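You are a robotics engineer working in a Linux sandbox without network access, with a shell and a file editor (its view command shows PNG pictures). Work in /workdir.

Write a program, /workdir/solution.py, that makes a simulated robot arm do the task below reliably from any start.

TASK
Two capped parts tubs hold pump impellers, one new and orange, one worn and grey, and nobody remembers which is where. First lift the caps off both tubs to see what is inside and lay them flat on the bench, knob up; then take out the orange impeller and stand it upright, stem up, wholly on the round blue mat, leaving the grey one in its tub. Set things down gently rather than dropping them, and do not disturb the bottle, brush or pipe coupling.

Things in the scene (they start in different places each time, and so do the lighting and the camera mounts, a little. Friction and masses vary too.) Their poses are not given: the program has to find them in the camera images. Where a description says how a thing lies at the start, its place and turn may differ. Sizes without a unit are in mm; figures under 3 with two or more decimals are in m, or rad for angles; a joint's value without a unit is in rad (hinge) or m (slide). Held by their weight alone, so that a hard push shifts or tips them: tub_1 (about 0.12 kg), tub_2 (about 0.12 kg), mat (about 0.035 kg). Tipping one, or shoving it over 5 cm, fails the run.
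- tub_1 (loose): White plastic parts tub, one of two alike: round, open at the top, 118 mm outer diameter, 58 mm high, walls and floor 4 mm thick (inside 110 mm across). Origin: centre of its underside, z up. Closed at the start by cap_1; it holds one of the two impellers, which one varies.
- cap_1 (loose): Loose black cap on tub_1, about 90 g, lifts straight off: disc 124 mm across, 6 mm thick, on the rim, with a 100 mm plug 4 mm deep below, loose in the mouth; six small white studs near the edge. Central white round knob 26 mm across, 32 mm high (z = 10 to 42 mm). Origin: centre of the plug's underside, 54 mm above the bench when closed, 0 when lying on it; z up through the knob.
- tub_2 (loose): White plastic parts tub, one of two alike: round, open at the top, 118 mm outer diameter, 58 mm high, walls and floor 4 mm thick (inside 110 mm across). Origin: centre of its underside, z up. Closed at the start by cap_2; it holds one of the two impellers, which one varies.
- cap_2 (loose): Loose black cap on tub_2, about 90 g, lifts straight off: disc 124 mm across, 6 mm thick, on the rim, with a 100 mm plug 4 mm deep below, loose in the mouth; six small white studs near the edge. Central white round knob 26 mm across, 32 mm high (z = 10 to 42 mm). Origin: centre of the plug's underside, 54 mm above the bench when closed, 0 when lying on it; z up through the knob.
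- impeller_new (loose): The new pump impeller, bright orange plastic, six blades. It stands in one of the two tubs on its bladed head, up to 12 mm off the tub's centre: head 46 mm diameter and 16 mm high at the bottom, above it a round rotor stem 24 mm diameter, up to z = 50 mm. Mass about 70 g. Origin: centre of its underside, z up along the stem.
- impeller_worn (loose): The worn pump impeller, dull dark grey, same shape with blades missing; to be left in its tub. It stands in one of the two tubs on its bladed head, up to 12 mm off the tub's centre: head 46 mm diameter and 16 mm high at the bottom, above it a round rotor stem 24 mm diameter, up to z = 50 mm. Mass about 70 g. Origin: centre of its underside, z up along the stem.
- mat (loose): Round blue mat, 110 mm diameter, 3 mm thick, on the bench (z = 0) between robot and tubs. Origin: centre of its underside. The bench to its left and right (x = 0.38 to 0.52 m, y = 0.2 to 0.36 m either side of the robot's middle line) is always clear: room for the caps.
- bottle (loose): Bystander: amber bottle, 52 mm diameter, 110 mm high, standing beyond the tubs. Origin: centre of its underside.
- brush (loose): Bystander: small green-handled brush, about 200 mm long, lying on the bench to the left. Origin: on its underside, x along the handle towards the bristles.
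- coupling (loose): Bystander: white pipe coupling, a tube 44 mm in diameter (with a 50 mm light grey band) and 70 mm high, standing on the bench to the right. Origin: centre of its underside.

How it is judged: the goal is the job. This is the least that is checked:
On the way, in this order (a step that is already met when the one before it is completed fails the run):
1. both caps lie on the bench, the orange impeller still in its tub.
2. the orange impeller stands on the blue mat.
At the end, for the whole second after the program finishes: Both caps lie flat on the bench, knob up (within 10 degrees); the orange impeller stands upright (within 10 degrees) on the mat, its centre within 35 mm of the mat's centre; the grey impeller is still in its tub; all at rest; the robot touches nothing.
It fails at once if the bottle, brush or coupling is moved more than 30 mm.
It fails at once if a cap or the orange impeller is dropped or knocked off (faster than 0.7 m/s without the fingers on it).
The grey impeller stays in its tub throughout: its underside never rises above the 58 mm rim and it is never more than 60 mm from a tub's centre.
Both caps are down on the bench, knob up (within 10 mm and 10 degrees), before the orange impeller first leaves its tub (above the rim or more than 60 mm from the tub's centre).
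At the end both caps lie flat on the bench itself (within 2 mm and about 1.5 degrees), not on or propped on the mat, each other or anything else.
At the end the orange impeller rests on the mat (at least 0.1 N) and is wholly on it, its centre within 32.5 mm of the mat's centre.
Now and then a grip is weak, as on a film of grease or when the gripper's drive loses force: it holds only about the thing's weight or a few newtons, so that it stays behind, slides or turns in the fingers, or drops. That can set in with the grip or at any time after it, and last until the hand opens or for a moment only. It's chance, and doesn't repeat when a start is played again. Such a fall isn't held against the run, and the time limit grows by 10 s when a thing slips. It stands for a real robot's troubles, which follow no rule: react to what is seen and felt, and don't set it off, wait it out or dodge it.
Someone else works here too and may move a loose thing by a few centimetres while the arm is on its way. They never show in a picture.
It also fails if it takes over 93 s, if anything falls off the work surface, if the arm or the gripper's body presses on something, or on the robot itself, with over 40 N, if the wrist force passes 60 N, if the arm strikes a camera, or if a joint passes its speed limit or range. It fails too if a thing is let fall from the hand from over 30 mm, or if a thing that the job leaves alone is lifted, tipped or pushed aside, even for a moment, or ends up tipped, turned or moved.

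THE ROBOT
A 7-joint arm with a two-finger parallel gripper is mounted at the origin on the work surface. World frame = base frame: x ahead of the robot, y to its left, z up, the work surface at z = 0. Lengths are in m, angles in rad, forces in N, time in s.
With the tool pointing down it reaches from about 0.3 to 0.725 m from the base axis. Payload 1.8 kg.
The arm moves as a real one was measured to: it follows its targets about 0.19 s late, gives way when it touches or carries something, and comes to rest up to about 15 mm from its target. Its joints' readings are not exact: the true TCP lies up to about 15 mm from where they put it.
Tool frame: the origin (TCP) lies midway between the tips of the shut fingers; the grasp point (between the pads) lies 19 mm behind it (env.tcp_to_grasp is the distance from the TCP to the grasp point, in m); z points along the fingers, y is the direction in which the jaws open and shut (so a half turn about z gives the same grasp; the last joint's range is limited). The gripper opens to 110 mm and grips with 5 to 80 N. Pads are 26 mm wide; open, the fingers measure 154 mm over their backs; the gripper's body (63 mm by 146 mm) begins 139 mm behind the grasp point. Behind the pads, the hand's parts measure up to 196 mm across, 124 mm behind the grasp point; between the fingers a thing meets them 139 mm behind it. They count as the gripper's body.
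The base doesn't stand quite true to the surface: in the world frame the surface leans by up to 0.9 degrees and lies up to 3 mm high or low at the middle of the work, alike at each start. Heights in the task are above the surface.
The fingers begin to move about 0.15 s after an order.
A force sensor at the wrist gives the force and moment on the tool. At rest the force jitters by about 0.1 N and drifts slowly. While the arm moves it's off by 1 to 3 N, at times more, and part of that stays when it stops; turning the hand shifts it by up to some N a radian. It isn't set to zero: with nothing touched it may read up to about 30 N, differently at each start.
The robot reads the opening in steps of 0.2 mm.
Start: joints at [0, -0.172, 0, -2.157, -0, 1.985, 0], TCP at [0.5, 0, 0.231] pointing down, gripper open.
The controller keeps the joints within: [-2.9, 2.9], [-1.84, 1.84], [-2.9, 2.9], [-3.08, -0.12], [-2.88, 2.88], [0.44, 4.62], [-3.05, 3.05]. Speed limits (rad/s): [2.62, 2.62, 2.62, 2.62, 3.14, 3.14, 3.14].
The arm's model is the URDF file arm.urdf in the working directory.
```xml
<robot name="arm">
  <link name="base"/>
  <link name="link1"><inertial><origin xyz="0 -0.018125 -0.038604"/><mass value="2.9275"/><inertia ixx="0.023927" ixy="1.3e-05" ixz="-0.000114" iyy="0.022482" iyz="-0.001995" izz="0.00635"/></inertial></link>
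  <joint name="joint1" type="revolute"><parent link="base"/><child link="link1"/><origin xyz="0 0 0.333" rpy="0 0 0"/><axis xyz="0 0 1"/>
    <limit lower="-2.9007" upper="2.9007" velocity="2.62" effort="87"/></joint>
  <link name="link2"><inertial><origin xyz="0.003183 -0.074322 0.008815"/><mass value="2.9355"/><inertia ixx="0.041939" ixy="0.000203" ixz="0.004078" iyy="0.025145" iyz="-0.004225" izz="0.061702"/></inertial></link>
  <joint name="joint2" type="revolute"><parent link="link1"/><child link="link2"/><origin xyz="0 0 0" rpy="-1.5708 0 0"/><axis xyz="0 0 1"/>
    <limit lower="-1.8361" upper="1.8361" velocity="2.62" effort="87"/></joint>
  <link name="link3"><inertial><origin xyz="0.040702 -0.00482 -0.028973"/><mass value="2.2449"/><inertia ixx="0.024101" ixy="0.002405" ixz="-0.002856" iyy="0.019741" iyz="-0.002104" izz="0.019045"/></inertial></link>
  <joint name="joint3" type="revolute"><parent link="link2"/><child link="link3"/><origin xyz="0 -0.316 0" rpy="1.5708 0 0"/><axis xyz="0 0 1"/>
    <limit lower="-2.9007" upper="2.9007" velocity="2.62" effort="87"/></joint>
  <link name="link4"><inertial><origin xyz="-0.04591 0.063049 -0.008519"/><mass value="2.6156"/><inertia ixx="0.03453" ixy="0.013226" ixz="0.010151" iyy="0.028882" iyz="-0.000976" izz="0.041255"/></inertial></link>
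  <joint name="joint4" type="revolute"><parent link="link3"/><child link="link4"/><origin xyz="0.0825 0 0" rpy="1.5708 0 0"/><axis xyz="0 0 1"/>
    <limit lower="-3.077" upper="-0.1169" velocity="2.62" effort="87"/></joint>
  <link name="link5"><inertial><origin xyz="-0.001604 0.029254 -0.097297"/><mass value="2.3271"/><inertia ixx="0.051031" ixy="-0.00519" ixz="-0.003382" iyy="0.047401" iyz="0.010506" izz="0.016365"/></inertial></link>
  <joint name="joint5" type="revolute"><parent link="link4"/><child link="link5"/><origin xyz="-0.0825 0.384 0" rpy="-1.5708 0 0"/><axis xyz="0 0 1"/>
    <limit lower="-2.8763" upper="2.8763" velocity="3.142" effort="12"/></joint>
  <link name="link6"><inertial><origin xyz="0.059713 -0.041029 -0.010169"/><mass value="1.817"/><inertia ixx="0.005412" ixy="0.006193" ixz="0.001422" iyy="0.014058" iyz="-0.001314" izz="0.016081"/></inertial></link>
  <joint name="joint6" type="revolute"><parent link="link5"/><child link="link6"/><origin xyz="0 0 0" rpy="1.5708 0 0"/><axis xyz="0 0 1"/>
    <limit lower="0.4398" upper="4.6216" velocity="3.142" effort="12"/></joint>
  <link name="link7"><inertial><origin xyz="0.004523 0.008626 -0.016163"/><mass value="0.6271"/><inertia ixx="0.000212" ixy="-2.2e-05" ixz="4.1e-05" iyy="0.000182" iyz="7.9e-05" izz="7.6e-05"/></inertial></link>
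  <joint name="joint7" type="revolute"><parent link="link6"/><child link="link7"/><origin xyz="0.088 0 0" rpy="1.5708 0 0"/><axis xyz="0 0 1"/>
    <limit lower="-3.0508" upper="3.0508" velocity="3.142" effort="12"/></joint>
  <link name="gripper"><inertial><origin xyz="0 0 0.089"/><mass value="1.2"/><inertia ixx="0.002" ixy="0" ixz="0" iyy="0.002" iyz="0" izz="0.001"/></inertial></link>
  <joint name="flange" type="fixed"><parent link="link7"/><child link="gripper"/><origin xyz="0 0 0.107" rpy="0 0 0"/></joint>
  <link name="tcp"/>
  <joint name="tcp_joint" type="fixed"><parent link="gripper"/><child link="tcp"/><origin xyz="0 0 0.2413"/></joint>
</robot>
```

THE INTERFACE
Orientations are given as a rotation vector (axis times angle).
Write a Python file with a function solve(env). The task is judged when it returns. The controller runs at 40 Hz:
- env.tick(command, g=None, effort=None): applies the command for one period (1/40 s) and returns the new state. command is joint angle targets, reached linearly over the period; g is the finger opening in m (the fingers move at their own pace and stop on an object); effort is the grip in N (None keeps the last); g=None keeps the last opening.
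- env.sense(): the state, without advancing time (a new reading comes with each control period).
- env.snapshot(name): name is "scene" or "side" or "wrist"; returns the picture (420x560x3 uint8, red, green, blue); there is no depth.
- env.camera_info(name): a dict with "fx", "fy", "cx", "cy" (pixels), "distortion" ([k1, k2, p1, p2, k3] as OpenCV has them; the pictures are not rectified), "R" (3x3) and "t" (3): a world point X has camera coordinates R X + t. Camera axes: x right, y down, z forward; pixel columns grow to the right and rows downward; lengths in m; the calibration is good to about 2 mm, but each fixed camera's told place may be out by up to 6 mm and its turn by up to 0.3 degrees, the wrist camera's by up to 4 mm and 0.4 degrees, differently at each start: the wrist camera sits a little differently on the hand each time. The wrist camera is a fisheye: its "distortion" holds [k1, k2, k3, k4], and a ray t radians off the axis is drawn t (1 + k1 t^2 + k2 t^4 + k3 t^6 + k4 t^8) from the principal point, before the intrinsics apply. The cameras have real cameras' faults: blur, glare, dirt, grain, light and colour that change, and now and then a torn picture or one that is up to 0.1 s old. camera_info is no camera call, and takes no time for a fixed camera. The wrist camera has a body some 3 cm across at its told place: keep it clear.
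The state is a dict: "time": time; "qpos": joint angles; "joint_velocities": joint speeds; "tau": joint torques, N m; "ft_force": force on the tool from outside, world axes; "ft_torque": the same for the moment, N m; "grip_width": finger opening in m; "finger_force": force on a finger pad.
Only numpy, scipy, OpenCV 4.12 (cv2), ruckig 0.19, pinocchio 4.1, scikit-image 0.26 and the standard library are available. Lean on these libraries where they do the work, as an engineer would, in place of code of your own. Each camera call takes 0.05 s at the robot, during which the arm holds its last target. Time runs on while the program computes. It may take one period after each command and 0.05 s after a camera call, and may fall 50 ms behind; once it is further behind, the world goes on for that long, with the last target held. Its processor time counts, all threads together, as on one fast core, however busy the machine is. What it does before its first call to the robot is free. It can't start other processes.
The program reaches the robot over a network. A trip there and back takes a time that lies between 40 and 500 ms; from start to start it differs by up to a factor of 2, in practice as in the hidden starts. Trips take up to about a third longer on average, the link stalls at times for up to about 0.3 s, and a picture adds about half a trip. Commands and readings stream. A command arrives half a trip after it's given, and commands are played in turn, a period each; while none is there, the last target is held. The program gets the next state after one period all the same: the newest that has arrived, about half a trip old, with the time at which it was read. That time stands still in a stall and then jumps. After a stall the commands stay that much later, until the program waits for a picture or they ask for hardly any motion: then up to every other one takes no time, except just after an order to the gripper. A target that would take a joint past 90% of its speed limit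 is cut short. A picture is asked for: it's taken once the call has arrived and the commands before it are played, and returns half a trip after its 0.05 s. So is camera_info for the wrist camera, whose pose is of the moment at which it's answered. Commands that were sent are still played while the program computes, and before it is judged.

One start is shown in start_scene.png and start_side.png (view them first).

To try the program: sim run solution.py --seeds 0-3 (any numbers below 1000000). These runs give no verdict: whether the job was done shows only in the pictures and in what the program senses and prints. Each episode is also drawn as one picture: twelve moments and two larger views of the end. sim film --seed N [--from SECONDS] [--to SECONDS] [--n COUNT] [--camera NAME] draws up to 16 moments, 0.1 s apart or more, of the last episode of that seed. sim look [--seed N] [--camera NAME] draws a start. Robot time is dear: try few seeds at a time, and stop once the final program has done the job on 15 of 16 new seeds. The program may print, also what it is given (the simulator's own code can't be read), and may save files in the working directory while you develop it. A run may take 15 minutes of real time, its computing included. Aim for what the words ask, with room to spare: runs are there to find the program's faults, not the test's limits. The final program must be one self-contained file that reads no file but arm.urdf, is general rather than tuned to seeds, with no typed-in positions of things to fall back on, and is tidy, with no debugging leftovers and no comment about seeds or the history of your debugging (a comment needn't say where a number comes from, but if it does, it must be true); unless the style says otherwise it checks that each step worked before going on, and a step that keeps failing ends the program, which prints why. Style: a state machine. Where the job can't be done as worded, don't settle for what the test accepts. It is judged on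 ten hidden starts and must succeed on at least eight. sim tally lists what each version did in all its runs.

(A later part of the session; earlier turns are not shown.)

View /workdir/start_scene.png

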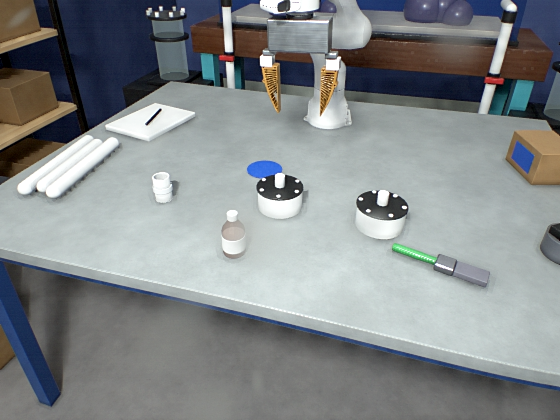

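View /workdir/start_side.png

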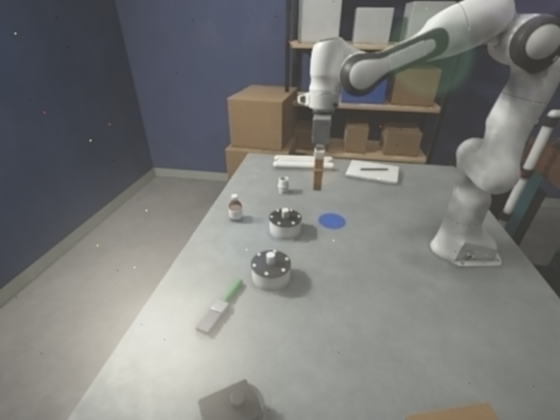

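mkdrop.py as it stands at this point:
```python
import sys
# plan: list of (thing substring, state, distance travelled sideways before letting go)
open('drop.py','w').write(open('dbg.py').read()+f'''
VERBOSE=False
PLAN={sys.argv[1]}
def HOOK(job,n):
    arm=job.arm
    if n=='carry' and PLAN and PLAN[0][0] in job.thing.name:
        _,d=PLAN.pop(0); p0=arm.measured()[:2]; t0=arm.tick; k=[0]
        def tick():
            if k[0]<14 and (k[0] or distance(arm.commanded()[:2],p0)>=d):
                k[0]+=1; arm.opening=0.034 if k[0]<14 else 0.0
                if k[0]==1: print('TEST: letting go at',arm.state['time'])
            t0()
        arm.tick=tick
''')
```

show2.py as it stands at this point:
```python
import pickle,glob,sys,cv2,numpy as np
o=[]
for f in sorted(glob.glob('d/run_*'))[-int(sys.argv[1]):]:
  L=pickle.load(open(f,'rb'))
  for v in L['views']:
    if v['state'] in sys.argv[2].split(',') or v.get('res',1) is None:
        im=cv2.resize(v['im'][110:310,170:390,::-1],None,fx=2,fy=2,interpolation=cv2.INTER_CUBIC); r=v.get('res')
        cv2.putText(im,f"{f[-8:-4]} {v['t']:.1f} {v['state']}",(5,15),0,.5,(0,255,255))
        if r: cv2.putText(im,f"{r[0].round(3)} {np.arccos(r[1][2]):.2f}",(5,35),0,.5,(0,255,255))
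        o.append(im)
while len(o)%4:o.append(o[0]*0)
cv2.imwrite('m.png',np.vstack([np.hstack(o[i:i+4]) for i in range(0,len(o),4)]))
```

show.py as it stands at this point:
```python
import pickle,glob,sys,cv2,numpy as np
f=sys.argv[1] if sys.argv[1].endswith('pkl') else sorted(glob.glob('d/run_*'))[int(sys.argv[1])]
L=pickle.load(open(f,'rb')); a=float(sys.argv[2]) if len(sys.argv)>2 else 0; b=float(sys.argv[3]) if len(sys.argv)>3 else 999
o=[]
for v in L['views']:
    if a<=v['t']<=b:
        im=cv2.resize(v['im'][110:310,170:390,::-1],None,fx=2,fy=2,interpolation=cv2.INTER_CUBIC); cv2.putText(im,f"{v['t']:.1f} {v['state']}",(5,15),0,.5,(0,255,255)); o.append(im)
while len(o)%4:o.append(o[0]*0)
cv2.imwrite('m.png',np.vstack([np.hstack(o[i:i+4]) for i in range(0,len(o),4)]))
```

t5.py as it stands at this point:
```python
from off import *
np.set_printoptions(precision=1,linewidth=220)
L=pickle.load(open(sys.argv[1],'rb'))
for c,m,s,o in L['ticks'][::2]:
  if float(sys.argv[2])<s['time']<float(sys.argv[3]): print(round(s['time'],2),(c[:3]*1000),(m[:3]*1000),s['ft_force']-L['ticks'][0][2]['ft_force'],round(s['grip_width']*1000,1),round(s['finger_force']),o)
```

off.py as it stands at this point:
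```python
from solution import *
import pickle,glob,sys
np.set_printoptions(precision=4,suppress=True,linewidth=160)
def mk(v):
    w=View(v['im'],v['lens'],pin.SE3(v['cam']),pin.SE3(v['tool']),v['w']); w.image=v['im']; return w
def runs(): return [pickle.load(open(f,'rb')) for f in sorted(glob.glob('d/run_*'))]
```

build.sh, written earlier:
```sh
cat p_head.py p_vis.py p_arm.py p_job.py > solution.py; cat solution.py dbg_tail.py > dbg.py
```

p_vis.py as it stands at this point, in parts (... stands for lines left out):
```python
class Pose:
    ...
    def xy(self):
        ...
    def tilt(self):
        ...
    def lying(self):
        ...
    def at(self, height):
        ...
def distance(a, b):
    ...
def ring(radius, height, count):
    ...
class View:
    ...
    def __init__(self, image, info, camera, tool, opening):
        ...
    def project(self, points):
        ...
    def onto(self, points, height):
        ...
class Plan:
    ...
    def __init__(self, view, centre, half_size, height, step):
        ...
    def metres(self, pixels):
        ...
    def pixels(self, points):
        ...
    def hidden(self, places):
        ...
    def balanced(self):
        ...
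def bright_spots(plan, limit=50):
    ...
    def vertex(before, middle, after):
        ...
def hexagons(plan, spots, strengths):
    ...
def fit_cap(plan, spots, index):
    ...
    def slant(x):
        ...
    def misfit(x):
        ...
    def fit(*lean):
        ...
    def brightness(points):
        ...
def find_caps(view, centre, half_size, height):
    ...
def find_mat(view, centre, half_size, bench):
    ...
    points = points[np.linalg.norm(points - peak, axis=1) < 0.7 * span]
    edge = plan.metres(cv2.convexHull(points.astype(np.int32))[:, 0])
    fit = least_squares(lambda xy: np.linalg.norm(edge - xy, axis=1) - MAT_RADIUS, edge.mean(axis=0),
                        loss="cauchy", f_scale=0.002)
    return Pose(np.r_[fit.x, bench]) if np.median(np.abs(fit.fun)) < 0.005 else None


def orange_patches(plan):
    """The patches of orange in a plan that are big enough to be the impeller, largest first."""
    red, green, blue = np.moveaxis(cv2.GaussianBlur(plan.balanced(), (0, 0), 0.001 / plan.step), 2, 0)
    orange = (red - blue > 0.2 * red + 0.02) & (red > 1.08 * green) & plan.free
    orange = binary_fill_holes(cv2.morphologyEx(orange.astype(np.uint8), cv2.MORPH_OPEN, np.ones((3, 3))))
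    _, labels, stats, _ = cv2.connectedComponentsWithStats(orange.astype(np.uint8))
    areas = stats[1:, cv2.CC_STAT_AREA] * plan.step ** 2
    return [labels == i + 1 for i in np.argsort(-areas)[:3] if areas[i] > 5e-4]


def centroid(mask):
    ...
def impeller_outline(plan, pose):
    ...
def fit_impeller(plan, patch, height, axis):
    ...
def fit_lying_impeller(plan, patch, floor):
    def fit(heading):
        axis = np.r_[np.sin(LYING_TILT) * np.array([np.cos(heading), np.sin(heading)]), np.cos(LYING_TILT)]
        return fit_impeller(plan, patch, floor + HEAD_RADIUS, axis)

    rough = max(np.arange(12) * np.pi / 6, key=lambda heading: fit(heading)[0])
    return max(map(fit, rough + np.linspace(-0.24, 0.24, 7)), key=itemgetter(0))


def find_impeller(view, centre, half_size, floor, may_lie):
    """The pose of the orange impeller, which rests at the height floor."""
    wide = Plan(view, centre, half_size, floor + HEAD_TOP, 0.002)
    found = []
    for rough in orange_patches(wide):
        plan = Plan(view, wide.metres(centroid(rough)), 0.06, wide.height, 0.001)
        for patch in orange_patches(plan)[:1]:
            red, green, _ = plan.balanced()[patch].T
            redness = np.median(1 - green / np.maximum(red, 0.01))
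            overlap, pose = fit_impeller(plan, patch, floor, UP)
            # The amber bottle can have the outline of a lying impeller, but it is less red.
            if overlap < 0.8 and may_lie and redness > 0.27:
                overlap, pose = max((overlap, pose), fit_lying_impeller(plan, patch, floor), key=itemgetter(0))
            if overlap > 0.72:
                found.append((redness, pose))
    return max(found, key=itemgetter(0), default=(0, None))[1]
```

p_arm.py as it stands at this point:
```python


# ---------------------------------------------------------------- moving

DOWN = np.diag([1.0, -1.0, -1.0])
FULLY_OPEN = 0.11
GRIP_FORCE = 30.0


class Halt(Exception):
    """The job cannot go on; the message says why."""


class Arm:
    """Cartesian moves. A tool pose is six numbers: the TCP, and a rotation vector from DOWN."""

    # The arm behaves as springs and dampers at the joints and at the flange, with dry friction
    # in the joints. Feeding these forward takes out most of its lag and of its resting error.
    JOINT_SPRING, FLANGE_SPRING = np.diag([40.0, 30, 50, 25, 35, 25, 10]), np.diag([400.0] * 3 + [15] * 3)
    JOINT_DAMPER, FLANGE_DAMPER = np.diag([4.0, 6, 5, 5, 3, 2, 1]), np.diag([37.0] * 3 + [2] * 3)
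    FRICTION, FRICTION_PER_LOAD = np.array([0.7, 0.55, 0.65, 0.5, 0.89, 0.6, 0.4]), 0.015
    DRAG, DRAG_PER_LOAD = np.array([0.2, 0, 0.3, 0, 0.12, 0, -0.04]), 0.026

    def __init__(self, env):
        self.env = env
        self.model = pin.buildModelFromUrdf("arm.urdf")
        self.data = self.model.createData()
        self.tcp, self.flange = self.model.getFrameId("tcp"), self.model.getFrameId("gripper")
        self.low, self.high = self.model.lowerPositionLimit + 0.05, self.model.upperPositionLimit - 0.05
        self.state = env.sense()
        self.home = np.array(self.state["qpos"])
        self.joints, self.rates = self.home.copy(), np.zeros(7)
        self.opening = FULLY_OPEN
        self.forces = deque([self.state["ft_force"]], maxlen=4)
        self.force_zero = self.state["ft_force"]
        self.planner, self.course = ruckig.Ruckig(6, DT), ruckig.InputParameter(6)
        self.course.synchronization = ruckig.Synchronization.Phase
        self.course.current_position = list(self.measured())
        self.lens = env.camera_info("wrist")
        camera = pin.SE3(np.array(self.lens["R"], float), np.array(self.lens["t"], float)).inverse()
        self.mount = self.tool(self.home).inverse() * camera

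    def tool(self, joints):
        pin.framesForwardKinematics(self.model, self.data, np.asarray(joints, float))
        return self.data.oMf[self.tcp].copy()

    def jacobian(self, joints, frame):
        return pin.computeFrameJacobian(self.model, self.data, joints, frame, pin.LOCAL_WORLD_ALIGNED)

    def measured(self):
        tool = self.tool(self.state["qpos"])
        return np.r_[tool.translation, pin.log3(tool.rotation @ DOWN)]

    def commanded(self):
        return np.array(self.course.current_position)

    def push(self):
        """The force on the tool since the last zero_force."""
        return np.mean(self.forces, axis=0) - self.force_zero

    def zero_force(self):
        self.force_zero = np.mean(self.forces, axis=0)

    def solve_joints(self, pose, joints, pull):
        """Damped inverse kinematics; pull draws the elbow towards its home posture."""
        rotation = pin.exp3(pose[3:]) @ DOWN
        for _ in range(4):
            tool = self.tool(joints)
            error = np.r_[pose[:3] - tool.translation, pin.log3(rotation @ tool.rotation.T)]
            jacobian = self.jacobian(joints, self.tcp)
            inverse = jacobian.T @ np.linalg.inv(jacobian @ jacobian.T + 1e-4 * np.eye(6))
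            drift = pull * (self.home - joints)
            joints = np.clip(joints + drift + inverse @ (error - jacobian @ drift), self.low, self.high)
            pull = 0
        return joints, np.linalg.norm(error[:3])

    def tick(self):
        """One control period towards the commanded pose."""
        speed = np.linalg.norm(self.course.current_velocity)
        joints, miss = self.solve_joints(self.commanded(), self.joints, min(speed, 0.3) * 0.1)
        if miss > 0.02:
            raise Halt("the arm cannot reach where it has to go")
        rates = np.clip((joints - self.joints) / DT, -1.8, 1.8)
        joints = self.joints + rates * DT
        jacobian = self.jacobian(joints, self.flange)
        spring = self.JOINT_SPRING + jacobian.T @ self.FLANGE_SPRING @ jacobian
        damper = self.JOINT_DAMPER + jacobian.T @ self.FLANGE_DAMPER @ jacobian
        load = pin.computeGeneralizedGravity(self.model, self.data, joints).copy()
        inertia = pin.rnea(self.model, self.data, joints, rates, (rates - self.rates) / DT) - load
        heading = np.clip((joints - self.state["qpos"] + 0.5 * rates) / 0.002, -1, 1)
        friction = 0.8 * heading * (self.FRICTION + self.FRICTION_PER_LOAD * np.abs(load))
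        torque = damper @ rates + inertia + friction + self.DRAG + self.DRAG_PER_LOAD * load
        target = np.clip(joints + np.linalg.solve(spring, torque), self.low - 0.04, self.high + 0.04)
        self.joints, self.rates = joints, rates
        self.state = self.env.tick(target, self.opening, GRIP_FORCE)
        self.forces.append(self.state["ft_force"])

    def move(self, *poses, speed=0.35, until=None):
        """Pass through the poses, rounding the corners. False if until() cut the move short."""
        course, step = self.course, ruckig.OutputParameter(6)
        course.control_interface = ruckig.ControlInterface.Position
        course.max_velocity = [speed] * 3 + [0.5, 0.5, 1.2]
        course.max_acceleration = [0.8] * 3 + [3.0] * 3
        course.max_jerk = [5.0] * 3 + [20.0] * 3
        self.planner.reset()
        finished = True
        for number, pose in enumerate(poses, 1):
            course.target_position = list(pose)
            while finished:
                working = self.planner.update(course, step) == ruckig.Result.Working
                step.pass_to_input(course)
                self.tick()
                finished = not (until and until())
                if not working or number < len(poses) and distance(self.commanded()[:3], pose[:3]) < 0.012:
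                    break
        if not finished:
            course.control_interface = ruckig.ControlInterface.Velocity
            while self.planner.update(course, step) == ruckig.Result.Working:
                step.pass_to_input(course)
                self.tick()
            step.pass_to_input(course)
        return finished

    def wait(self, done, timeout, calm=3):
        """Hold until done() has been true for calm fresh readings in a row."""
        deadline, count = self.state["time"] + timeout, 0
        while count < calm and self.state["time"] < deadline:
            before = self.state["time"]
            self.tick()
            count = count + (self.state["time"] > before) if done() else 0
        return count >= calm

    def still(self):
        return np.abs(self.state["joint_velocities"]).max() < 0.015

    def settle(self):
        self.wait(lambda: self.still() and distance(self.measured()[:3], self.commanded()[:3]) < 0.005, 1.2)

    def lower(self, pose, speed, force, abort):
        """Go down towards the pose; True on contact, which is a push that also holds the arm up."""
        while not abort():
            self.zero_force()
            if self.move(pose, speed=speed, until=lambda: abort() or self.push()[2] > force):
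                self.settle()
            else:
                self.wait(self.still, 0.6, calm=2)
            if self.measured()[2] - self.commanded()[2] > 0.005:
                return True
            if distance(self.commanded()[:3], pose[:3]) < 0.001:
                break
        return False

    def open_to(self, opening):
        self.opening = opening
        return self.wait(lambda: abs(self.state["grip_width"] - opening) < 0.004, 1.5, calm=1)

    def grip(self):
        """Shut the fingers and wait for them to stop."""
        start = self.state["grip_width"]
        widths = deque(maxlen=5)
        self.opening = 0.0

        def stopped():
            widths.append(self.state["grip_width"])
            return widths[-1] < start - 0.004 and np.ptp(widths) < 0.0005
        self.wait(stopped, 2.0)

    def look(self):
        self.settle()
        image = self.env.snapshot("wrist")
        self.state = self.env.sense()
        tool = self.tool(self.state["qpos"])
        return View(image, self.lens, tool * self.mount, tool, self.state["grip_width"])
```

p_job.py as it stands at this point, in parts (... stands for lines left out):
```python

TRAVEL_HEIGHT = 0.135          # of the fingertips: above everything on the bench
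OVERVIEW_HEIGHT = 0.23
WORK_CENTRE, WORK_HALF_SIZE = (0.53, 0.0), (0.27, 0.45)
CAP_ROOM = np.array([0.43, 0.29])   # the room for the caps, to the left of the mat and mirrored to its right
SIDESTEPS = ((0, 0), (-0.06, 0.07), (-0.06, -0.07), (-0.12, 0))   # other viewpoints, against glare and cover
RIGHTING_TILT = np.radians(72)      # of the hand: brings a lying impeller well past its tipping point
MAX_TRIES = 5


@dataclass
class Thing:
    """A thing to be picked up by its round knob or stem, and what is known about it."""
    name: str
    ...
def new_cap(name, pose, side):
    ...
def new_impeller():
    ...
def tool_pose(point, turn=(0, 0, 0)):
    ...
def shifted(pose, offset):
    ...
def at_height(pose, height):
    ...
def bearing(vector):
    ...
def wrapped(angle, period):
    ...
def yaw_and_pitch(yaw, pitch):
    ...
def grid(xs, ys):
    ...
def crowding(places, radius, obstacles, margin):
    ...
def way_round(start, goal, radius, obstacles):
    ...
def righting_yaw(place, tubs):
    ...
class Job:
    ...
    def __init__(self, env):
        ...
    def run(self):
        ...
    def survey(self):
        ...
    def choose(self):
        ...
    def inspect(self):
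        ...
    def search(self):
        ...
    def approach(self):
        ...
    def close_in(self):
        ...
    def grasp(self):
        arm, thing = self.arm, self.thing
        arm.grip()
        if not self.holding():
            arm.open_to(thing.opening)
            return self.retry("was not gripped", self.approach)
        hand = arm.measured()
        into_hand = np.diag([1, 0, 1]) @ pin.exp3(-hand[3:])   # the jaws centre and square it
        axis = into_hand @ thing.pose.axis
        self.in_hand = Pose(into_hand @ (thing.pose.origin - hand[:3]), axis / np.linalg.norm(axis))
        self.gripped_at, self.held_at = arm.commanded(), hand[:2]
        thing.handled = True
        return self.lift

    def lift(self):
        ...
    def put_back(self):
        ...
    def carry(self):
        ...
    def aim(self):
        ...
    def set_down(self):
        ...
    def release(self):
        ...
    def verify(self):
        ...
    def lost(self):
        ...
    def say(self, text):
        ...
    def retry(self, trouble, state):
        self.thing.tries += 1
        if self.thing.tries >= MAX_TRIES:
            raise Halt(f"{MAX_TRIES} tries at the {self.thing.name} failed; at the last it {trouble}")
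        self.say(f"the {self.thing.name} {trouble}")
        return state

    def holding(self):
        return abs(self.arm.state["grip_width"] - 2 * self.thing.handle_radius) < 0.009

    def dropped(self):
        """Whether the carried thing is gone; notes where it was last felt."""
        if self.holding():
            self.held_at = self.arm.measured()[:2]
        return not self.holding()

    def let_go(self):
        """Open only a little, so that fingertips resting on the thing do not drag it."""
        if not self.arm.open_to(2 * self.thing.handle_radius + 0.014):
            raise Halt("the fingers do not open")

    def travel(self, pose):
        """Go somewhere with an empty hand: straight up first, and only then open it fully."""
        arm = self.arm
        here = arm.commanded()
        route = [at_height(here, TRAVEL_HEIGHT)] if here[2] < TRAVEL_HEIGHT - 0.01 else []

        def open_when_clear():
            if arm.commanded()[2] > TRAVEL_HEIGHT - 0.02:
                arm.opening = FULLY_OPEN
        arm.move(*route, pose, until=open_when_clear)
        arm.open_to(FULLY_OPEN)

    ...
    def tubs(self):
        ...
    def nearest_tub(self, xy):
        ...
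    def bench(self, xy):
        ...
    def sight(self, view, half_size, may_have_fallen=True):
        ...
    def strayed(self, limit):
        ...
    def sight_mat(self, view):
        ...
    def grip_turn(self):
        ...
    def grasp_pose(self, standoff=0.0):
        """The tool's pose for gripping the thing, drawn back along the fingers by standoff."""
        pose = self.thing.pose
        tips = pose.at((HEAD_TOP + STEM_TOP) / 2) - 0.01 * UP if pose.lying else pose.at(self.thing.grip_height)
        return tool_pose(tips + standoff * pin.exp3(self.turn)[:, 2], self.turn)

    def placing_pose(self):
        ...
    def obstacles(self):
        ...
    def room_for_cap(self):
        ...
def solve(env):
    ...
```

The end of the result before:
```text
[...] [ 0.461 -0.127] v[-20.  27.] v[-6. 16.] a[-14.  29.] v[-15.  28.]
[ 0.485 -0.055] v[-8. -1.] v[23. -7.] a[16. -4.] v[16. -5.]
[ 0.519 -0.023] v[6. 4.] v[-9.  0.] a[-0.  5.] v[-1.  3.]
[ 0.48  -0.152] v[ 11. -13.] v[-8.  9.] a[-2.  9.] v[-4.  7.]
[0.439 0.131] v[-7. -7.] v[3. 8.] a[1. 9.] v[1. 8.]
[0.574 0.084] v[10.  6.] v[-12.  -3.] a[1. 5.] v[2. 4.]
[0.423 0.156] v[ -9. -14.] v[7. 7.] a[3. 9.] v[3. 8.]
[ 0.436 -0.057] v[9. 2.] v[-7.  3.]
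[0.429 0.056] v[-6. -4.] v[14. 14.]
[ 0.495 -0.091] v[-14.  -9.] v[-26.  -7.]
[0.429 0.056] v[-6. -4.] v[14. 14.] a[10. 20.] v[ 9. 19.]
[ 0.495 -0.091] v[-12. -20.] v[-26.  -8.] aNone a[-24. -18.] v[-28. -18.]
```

```bash
cd /workdir; cat >> mkdrop.py <<'E'
if len(sys.argv)>2: open('drop.py','a').write('''
H0=HOOK; WEAK=[1]
def HOOK(job,n):
    global GRIP_FORCE
    H0(job,n)
    if n=='lift' and WEAK:
        WEAK.pop(); arm=job.arm; env=arm.env
        class Weak:
            def __getattr__(s,k): return getattr(env,k)
            def tick(s,q,g,e):
                if g>0: arm.env=env
                return env.tick(q,g,7.0)
        arm.env=Weak(); print('TEST: light grip')
''')
E
python3 mkdrop.py "[('cap',0.014),('imp',0.005)]" w; sim run drop.py --seeds 6-6;  python3 mkdrop.py "[('cap',0.014),('imp',0.005)]"; sim run drop.py --seeds 10-11; python3 show2.py 3 search
```

View /workdir/m.png

```text
seed 6: ran (78.42 s, 0.23 s of it while the program computed)
  peaks (forces smoothed over 0.04 s; joint_speed as a share of its limit): {'wrist_N': 9.89, 'joint_speed': 0.4}
  printed:
    TEST: light grip
      9.3 s  the left cap was held too weakly to be carried
    TEST: letting go at 16.1833
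     16.9 s  the left cap slipped from the fingers
     32.8 s  the left cap is in place, 384 mm from the mat's centre
     47.4 s  the right cap is in place, 240 mm from the mat's centre
     49.5 s  the orange impeller is in the tub at [ 0.576 -0.081]
    TEST: letting go at 57.825
     58.9 s  the orange impeller slipped from the fingers
          62.1 sight approach False [ 0.5445 -0.0694  0.0083] tilt 0.00 tcp [ 0.5438 -0.0696  0.1352] err [-0.7 -0.2  0.2 -1.3 -2.   1.1]
          65.4 sight close_in False [ 0.5485 -0.0682  0.0083] tilt 0.00 tcp [ 0.5479 -0.0685  0.0744] err [-0.6 -0.3  0.1 -2.1  1.7 -1.7]
          67.6 sight close_in False [ 0.5485 -0.0682  0.0083] tilt 0.00 tcp [ 0.5482 -0.0684  0.0339] err [-0.3 -0.1  1.6 -1.4  0.5 -1.7]
     76.9 s  the orange impeller is in place, 6 mm from the mat's centre
     76.9 s  done: both caps lie on the bench and the orange impeller stands on the mat
    d/run_1799215255249316727.pkl
seed 6 drawn, picture: /workdir/pics/film_17_6.png
1 run
seed 10: ran (68.4 s, 0.23 s of it while the program computed)
  peaks (forces smoothed over 0.04 s; joint_speed as a share of its limit): {'wrist_N': 9.05, 'joint_speed': 0.41}
  printed:
    TEST: letting go at 7.6833
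      8.7 s  the left cap slipped from the fingers
     23.9 s  the left cap is in place, 311 mm from the mat's centre
     38.1 s  the right cap is in place, 273 mm from the mat's centre
     39.9 s  the orange impeller is in the tub at [ 0.611 -0.113]
    TEST: letting go at 47.6667
     48.7 s  the orange impeller slipped from the fingers
     66.9 s  the orange impeller is in place, 8 mm from the mat's centre
     66.9 s  done: both caps lie on the bench and the orange impeller stands on the mat
    d/run_1799215336897657527.pkl
seed 11: ran (88.44 s, 0.23 s of it while the program computed)
  peaks (forces smoothed over 0.04 s; joint_speed as a share of its limit): {'wrist_N': 8.74, 'joint_speed': 0.52}
  printed:
    TEST: letting go at 8.3833
      9.6 s  the left cap slipped from the fingers
     25.4 s  the left cap is in place, 250 mm from the mat's centre
     40.2 s  the right cap is in place, 326 mm from the mat's centre
     42.1 s  the orange impeller is in the tub at [ 0.682 -0.123]
    TEST: letting go at 49.3083
     50.3 s  the orange impeller slipped from the fingers
     61.4 s  the orange impeller was not gripped
     70.7 s  the orange impeller was not gripped
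     78.9 s  the orange impeller was not gripped
     87.0 s  stopped: 5 tries at the orange impeller failed; at the last it was not gripped
    d/run_1799215359478202758.pkl
seed 10 drawn, picture: /workdir/pics/film_19_10.png
seed 11 drawn, picture: /workdir/pics/film_19_11.png
2 run
```

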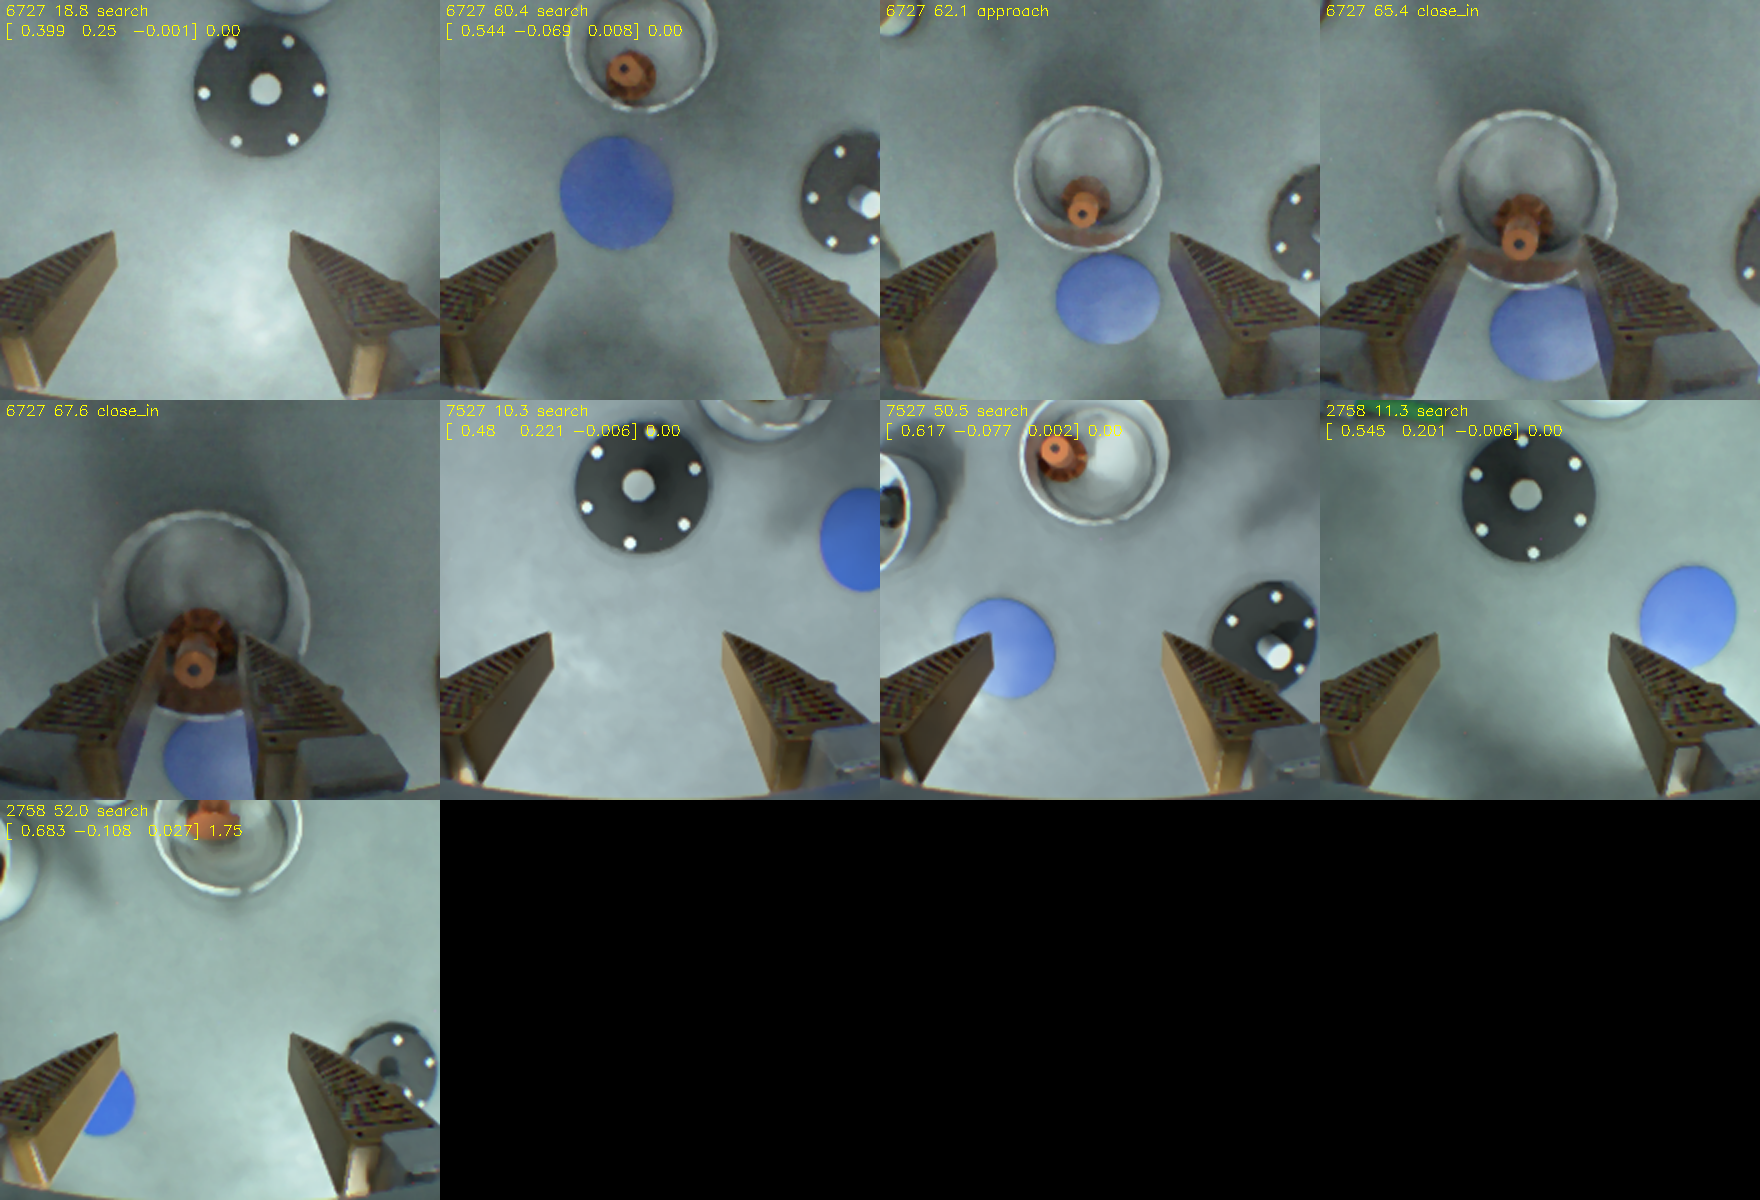

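```bash
cd /workdir; python3 show.py -1 52 80; python3 t5.py d/run_1799215359478202758.pkl 57.5 62 | awk 'NR%3==0'; python3 -c "
from off import *
for v in runs()[-1]['views']:
  if v['t']>50: print(round(v['t'],1),v['state'],v.get('res'),v['tool'][:3,3])"
```

View /workdir/m.png

```text
57.63 [ 710.7 -110.2   11. ] [ 709.  -111.5   16.3] [-1.1 -0.2  1.7] 45.9 2 0.046
57.8 [ 710.7 -110.2   11. ] [ 709.5 -111.2   15.8] [-0.9 -0.4  2.1] 45.9 2 0.046
57.92 [ 710.7 -110.2   11. ] [ 709.5 -111.3   15.8] [-0.7 -0.1  2. ] 45.9 2 0.046
58.1 [ 710.7 -110.2   11. ] [ 709.5 -111.3   15.8] [-0.9 -0.2  2.1] 45.9 2 0.046
58.25 [ 710.7 -110.2   11. ] [ 709.5 -111.3   15.8] [-0.8 -0.2  2.1] 45.9 2 0.046
58.4 [ 710.7 -110.2   11. ] [ 709.5 -111.3   15.8] [-0.8 -0.2  2.1] 45.9 2 0.046
58.53 [ 710.7 -110.2   11. ] [ 709.5 -111.3   15.8] [-0.7 -0.2  1.9] 45.9 2 0.046
58.66 [ 710.7 -110.2   11. ] [ 709.4 -111.3   15.8] [-0.8 -0.2  1.9] 45.9 2 0.046
59.14 [ 712.2 -110.5   11. ] [ 709.4 -111.3   15.8] [-0.7 -0.2  2.1] 45.9 2 0.046
59.28 [ 716.3 -111.    11. ] [ 709.4 -111.3   15.8] [-0.6 -0.2  2.2] 45.9 2 0.046
59.44 [ 716.8 -111.1   11. ] [ 712.3 -111.    15.8] [-1.1  0.1  1.8] 45.9 2 0.0
59.58 [ 716.8 -111.1   11. ] [ 715.  -110.9   15.8] [-0.5  0.4  1.9] 45.9 2 0.0
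59.73 [ 716.8 -111.1   11. ] [ 715.  -110.9   15.8] [-0.9  0.1  2. ] 45.9 2 0.0
59.89 [ 716.8 -111.1   11. ] [ 715.1 -110.9   15.7] [-0.7  0.1  2.1] 42.7 30 0.0
60.04 [ 716.8 -111.1   11. ] [ 715.1 -110.9   15.7] [-0.8  0.1  2. ] 42.7 30 0.0
60.18 [ 716.8 -111.1   11. ] [ 715.1 -110.9   15.7] [-0.7  0.1  1.9] 42.7 30 0.0
60.31 [ 716.8 -111.1   11. ] [ 715.1 -110.9   15.7] [-0.7  0.1  2. ] 42.7 30 0.0
60.49 [ 716.8 -111.1   11. ] [ 715.1 -110.9   15.7] [-0.9  0.2  2. ] 42.7 30 0.0
60.64 [ 716.8 -111.1   11. ] [ 715.1 -110.9   15.7] [-0.8  0.1  1.9] 42.7 30 0.0
60.78 [ 716.8 -111.1   11. ] [ 715.1 -110.9   15.7] [-0.8  0.2  1.7] 42.7 30 0.0
60.92 [ 716.8 -111.1   11. ] [ 715.1 -110.9   15.7] [-0.9  0.1  2. ] 42.7 30 0.0
61.09 [ 716.8 -111.1   11. ] [ 715.1 -110.9   15.7] [-0.7  0.2  1.9] 42.7 30 0.0
61.24 [ 716.8 -111.1   11. ] [ 715.1 -110.9   15.7] [-0.7  0.2  2. ] 42.7 30 0.0
61.39 [ 716.8 -111.1   11. ] [ 715.1 -110.9   15.7] [-0.8  0.1  1.8] 42.7 30 0.0
61.54 [ 716.8 -111.1   12.6] [ 715.1 -110.9   15.7] [-0.6  0.2  2. ] 42.7 30 0.046
61.68 [ 716.8 -111.1   27. ] [ 715.1 -110.9   15.7] [-0.7  0.   2. ] 42.7 30 0.046
61.84 [ 716.8 -111.1   58.5] [ 715.5 -110.9   17.4] [-0.1  0.4 -1.1] 45.9 1 0.046
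61.98 [ 716.8 -111.1   96.3] [ 716.6 -110.7   29.9] [ 0.3 -0.4 -1.8] 46.1 0 0.046
52.0 search (array([ 0.6835, -0.1083,  0.0267]), array([ 0.9817, -0.0787, -0.1736])) [ 0.5262 -0.1026  0.1354]
54.0 approach (array([ 0.6804, -0.1126,  0.0267]), array([ 0.9817, -0.0787, -0.1736])) [ 0.7143 -0.1111  0.1357]
55.4 close_in (array([ 0.6782, -0.1102,  0.0267]), array([ 0.9848,  0.    , -0.1736])) [ 0.712  -0.1154  0.0715]
59.0 close_in (array([ 0.6843, -0.1111,  0.0267]), array([ 0.9848,  0.    , -0.1736])) [ 0.7095 -0.1113  0.0158]
63.3 approach (array([ 0.6933, -0.1147,  0.0267]), array([ 0.9817, -0.0787, -0.1736])) [ 0.716  -0.1102  0.136 ]
64.8 close_in (array([ 0.6911, -0.1118,  0.0267]), array([ 0.9817, -0.0787, -0.1736])) [ 0.7235 -0.1166  0.0723]
68.3 close_in (array([ 0.6969, -0.1135,  0.0267]), array([ 0.9817, -0.0787, -0.1736])) [ 0.7223 -0.1139  0.0175]
72.5 approach (array([ 0.7056, -0.1219,  0.0267]), array([ 0.9848,  0.    , -0.1736])) [ 0.7283 -0.1161  0.1361]
73.9 close_in (array([ 0.7034, -0.1188,  0.0267]), array([ 0.9848,  0.    , -0.1736])) [ 0.7369 -0.1219  0.0722]
76.5 close_in (array([ 0.7079, -0.1173,  0.0267]), array([ 0.9817, -0.0787, -0.1736])) [ 0.7341 -0.1187  0.0149]
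80.5 approach (array([ 0.7162, -0.1231,  0.0267]), array([ 0.9817, -0.0787, -0.1736])) [ 0.7392 -0.1185  0.1353]
82.0 close_in (array([ 0.7137, -0.1199,  0.0267]), array([ 0.9817, -0.0787, -0.1736])) [ 0.7463 -0.1248  0.0721]
84.6 close_in (array([ 0.7182, -0.1206,  0.0267]), array([ 0.9817, -0.0787, -0.1736])) [ 0.7443 -0.122   0.0144]
```

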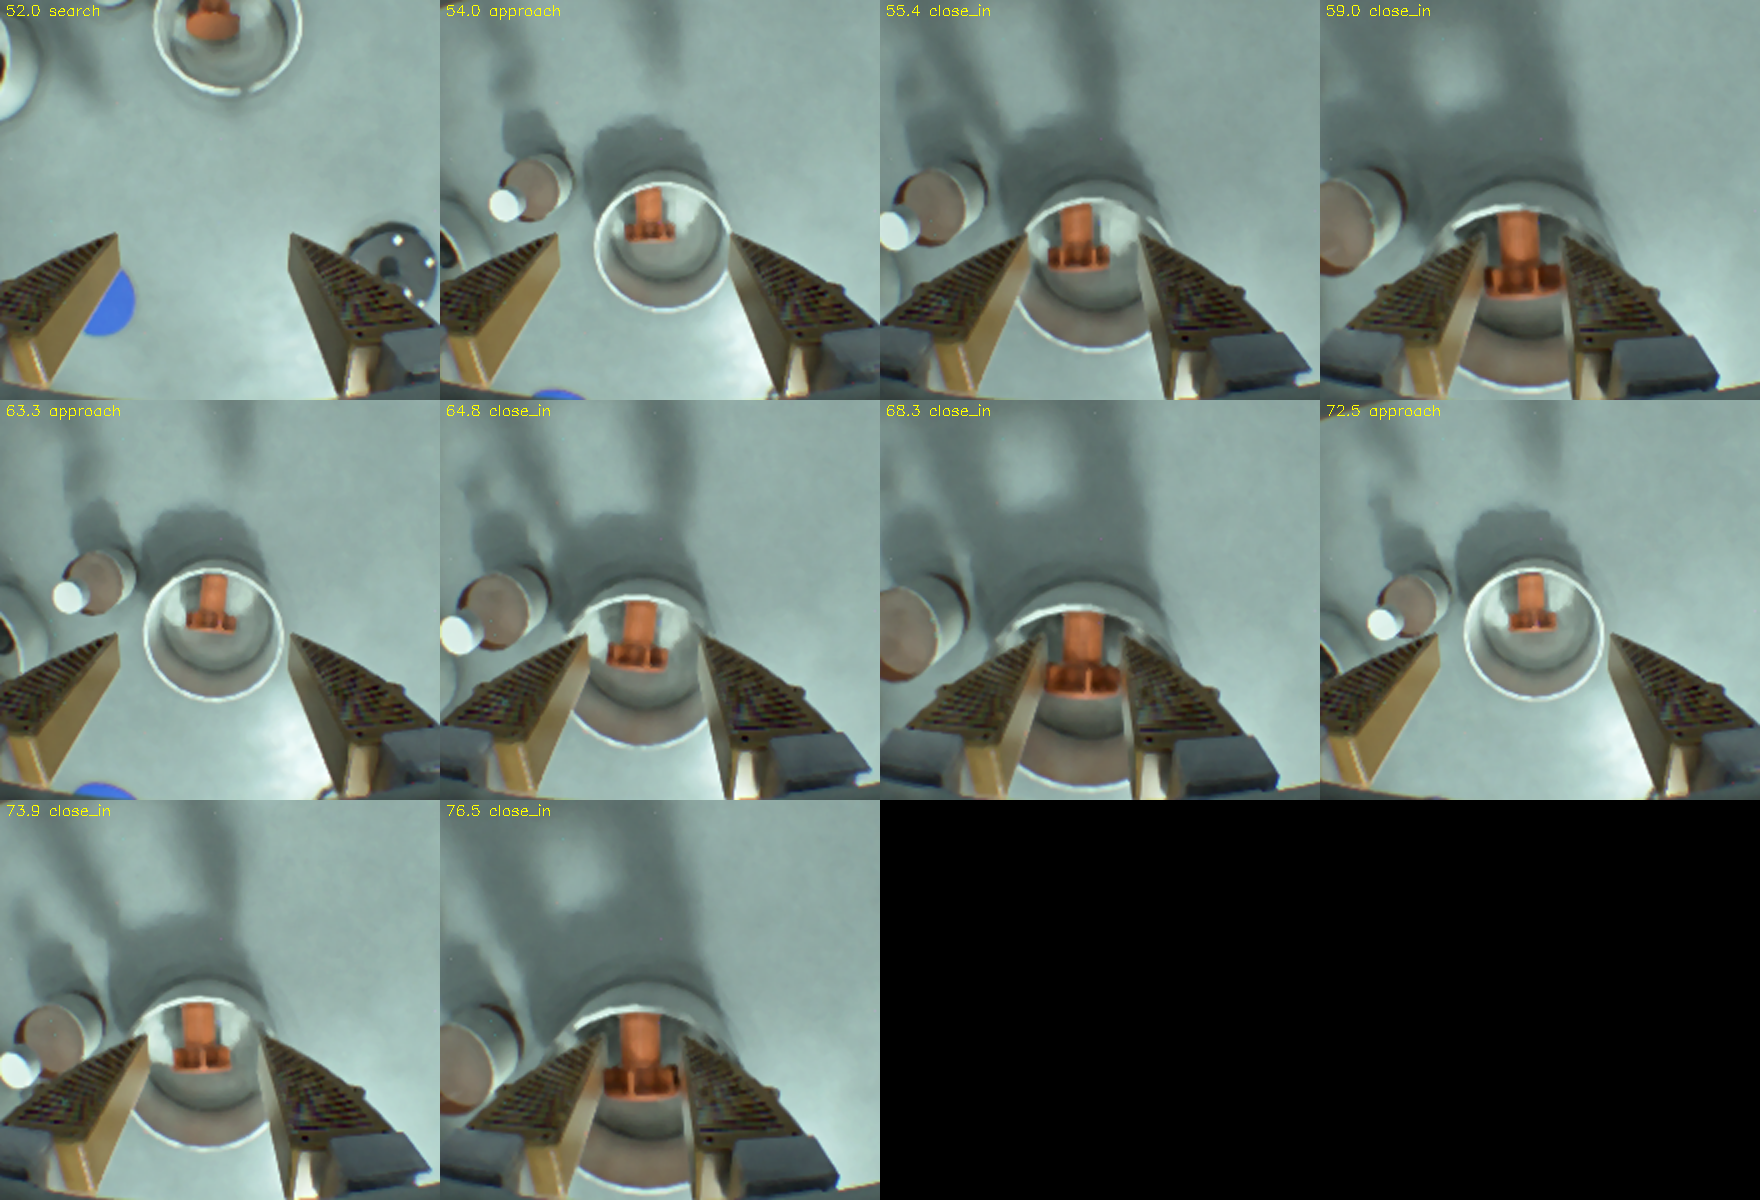

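```bash
cd /workdir; python3 - <<'E'
s=open('p_vis.py').read()
s=s.replace("def orange_patches(plan):","def orange_patches(plan, saturation):").replace("red - blue > 0.2 * red + 0.02","red - blue > saturation * red + 0.02")
a=s.index("def find_impeller")
s=s[:a]+'''def find_impeller(view, centre, half_size, floor, may_lie):
    """The pose of the orange impeller, which rests at the height floor."""
    wide = Plan(view, centre, half_size, floor + HEAD_TOP, 0.002)
    found = []
    for rough in orange_patches(wide, 0.2):
        plan = Plan(view, wide.metres(centroid(rough)), 0.06, wide.height, 0.001)
        # The loose limit keeps overexposed parts; the strict one drops the glow on a tub's wall.
        patches = orange_patches(plan, 0.2)[:1] + orange_patches(plan, 0.35)[:1]
        if not patches:
            continue
        red, green, _ = plan.balanced()[patches[-1]].T
        redness = np.median(1 - green / np.maximum(red, 0.01))
        fits = [fit_impeller(plan, patch, floor, UP) for patch in patches]
        # The amber bottle can have the outline of a lying impeller, but it is less red.
        if may_lie and redness > 0.3 and max(fits, key=itemgetter(0))[0] < 0.8:
            fits += [fit_lying_impeller(plan, patch, floor) for patch in patches]
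        overlap, pose = max(fits, key=itemgetter(0))
        if overlap > 0.72:
            found.append((redness, pose))
    return max(found, key=itemgetter(0), default=(0, None))[1]
'''
open('p_vis.py','w').write(s)
s=open('p_arm.py').read()
s=s.replace("return widths[-1] < start - 0.004 and np.ptp(widths) < 0.0005","""begun = widths[-1] < start - 0.004 or self.state["finger_force"] > GRIP_FORCE / 2
            return begun and np.ptp(widths) < 0.0005""")
open('p_arm.py','w').write(s)
s=open('p_job.py').read()
s=s.replace('''        if not self.holding():
            arm.open_to(thing.opening)''','''        widest = 2 * (thing.radius if thing.pose.lying else thing.handle_radius) + 0.006
        if not EMPTY_GRIP < arm.state["grip_width"] < widest:
            arm.open_to(thing.opening)''')
a=s.index("    def holding"); b=s.index("    def travel")
s=s[:a]+'''    def dropped(self):
        """Whether the carried thing is gone; notes where it was last felt."""
        gone = self.arm.state["grip_width"] <= EMPTY_GRIP
        if not gone:
            self.held_at = self.arm.measured()[:2]
        return gone

    def let_go(self):
        """Open only a little, so that fingertips resting on the thing do not drag it."""
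        if not self.arm.open_to(max(self.arm.state["grip_width"], 2 * self.thing.handle_radius) + 0.014):
            raise Halt("the fingers do not open")

'''+s[b:]
s=s.replace("MAX_TRIES = 5","EMPTY_GRIP = 0.013                  # fingers shut further than this hold nothing\nMAX_TRIES = 5")
s=s.replace("pose.at((HEAD_TOP + STEM_TOP) / 2) - 0.01 * UP","pose.at(STEM_TOP - 0.013) - 0.008 * UP")
open('p_job.py','w').write(s)
E
sh build.sh; cat > t10.py <<'E'
from off import *
n=0
for k,L in enumerate(runs()):
  for v in L['views']:
    w=mk(v); fl=(v['bench'] or 0)+.004
    b=find_impeller(w,(.86,0),(.1,.2),fl,True)
    if b and b.xy[0]>.75: print('BOTTLE',k,v['state'],round(v['t'],1),b.xy,b.lying)
    if v['thing']=='orange impeller' and 'res' in v:
        p=find_impeller(w,v['prior'][:2],.28 if v['state']=='search' else .12,fl,v['state']!='close_in' or bool(v['res'] and v['res'][1][2]<.3)); r=v['res']; n+=1
        if p is None or r is None or distance(p.origin,r[0])>.002: print(k,v['state'],round(v['t'],1),p and (p.origin,p.lying),r and r[0])
print(n)
E
python3 t10.py
```

```text
0 approach 38.4 (array([ 0.5621,  0.2355, -0.0001]), False) None
BOTTLE 3 verify 15.4 [ 0.8427 -0.0566] True
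BOTTLE 3 verify 30.7 [0.8006 0.0189] True
BOTTLE 5 verify 36.8 [0.844  0.0155] True
BOTTLE 5 aim 59.0 [0.8313 0.0373] True
BOTTLE 5 verify 64.1 [0.8278 0.0383] True
BOTTLE 6 close_in 3.6 [ 0.7868 -0.0204] True
BOTTLE 6 close_in 5.5 [ 0.8036 -0.0133] True
BOTTLE 6 approach 11.1 [ 0.8101 -0.0136] True
BOTTLE 6 close_in 14.2 [ 0.8576 -0.0554] True
BOTTLE 6 verify 36.1 [0.7652 0.04  ] True
BOTTLE 6 close_in 43.1 [ 0.7918 -0.0195] True
BOTTLE 6 close_in 52.7 [0.998 0.001] True
BOTTLE 8 close_in 3.8 [0.8218 0.0212] True
BOTTLE 8 close_in 5.6 [0.8297 0.0198] True
BOTTLE 8 search 9.8 [0.8566 0.0215] True
BOTTLE 8 verify 23.1 [0.8601 0.0189] True
BOTTLE 8 close_in 28.7 [0.8152 0.0511] True
BOTTLE 8 close_in 35.4 [0.8152 0.0508] True
BOTTLE 8 verify 44.2 [0.8043 0.0735] True
BOTTLE 8 close_in 52.0 [0.8206 0.0507] True
8 search 57.1 (array([ 0.5859, -0.093 ,  0.0312]), True) None
8 search 58.6 (array([ 0.5883, -0.0906,  0.0312]), True) None
BOTTLE 8 search 60.2 [0.8138 0.07  ] True
8 search 60.2 (array([ 0.5842, -0.0899,  0.0312]), True) None
8 search 61.6 (array([ 0.5885, -0.0892,  0.0312]), True) None
8 search 63.3 (array([ 0.5846, -0.0961,  0.0312]), True) None
8 search 64.7 (array([ 0.5874, -0.0956,  0.0312]), True) None
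8 search 66.5 (array([ 0.5825, -0.0945,  0.0312]), True) None
8 search 67.9 (array([ 0.5871, -0.0932,  0.0312]), True) None
BOTTLE 9 search 9.4 [ 0.7644 -0.0312] True
BOTTLE 9 verify 22.5 [ 0.7639 -0.029 ] True
BOTTLE 9 verify 36.0 [ 0.7887 -0.0957] True
9 close_in 45.3 (array([ 0.5834, -0.1511,  0.0065]), False) [ 0.5793 -0.1597  0.0065]
9 search 50.5 (array([ 0.4818, -0.0425,  0.0295]), True) None
9 search 51.8 (array([ 0.4822, -0.0395,  0.025 ]), True) None
9 search 53.5 (array([ 0.4806, -0.0424,  0.0295]), True) None
BOTTLE 9 search 54.8 [ 0.7821 -0.0532] True
9 search 54.8 (array([ 0.4821, -0.0407,  0.0295]), True) None
9 search 56.3 (array([ 0.4822, -0.0468,  0.0295]), True) None
9 search 57.9 (array([ 0.4829, -0.0453,  0.025 ]), True) None
9 search 59.4 (array([ 0.4809, -0.0472,  0.0295]), True) None
9 search 60.8 (array([ 0.4824, -0.0458,  0.0295]), True) None
BOTTLE 10 search 10.8 [ 0.8203 -0.0572] True
BOTTLE 10 search 13.8 [ 0.8261 -0.0438] True
10 search 57.0 (array([ 0.5352, -0.0441,  0.0265]), True) None
10 search 58.6 (array([ 0.5381, -0.0435,  0.0265]), True) None
10 search 60.1 (array([ 0.5317, -0.0458,  0.0309]), True) None
10 search 61.5 (array([ 0.5351, -0.0431,  0.0265]), True) None
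10 search 63.2 (array([ 0.5357, -0.0487,  0.0265]), True) None
10 search 64.5 (array([ 0.538 , -0.0488,  0.0265]), True) None
10 search 66.0 (array([ 0.5333, -0.0496,  0.0309]), True) None
10 search 67.5 (array([ 0.5357, -0.0485,  0.0265]), True) None
BOTTLE 11 verify 13.7 [ 0.7641 -0.0289] True
BOTTLE 11 verify 27.8 [ 0.7886 -0.0935] True
11 close_in 37.0 (array([ 0.5838, -0.1511,  0.0065]), False) [ 0.5821 -0.1532  0.0065]
BOTTLE 11 aim 51.0 [ 0.7775 -0.0603] True
12 search 43.0 None None
12 search 44.2 None None
BOTTLE 13 close_in 3.8 [0.8218 0.0212] True
BOTTLE 13 close_in 5.6 [0.8297 0.0198] True
BOTTLE 13 close_in 11.9 [0.8211 0.0217] True
BOTTLE 13 close_in 13.9 [0.8298 0.0203] True
BOTTLE 13 search 18.8 [0.8736 0.0119] True
BOTTLE 13 close_in 22.1 [ 0.9334 -0.0012] True
BOTTLE 13 close_in 23.9 [ 0.9061 -0.0109] False
BOTTLE 13 verify 32.8 [0.8533 0.0106] True
BOTTLE 13 verify 47.4 [0.8037 0.0735] True
BOTTLE 13 close_in 55.4 [0.821  0.0502] True
BOTTLE 13 search 60.4 [0.8143 0.066 ] True
13 approach 62.1 (array([ 0.5445, -0.0686,  0.0083]), False) None
BOTTLE 13 close_in 65.4 [0.8083 0.0703] True
13 close_in 65.4 None None
BOTTLE 13 close_in 67.6 [0.8254 0.0703] True
13 close_in 67.6 None None
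BOTTLE 13 aim 71.1 [0.8267 0.0537] True
BOTTLE 13 verify 76.9 [0.8224 0.0482] True
BOTTLE 14 search 10.3 [0.8006 0.022 ] True
BOTTLE 14 close_in 13.6 [0.7892 0.0018] True
BOTTLE 14 verify 23.9 [0.7988 0.0097] True
BOTTLE 14 verify 38.1 [0.7561 0.0583] True
BOTTLE 14 approach 41.8 [0.7692 0.0539] False
BOTTLE 14 close_in 43.2 [0.7567 0.0586] True
BOTTLE 14 close_in 45.4 [0.7675 0.0668] True
14 search 50.5 (array([ 0.6167, -0.0822,  0.0017]), False) [ 0.6173 -0.077   0.0017]
BOTTLE 14 aim 61.3 [0.7748 0.0479] True
BOTTLE 15 search 11.3 [ 0.7713 -0.0407] True
BOTTLE 15 close_in 14.4 [ 0.7794 -0.0377] True
BOTTLE 15 verify 25.4 [ 0.7909 -0.0456] True
BOTTLE 15 verify 40.2 [0.7567 0.0006] True
125
```

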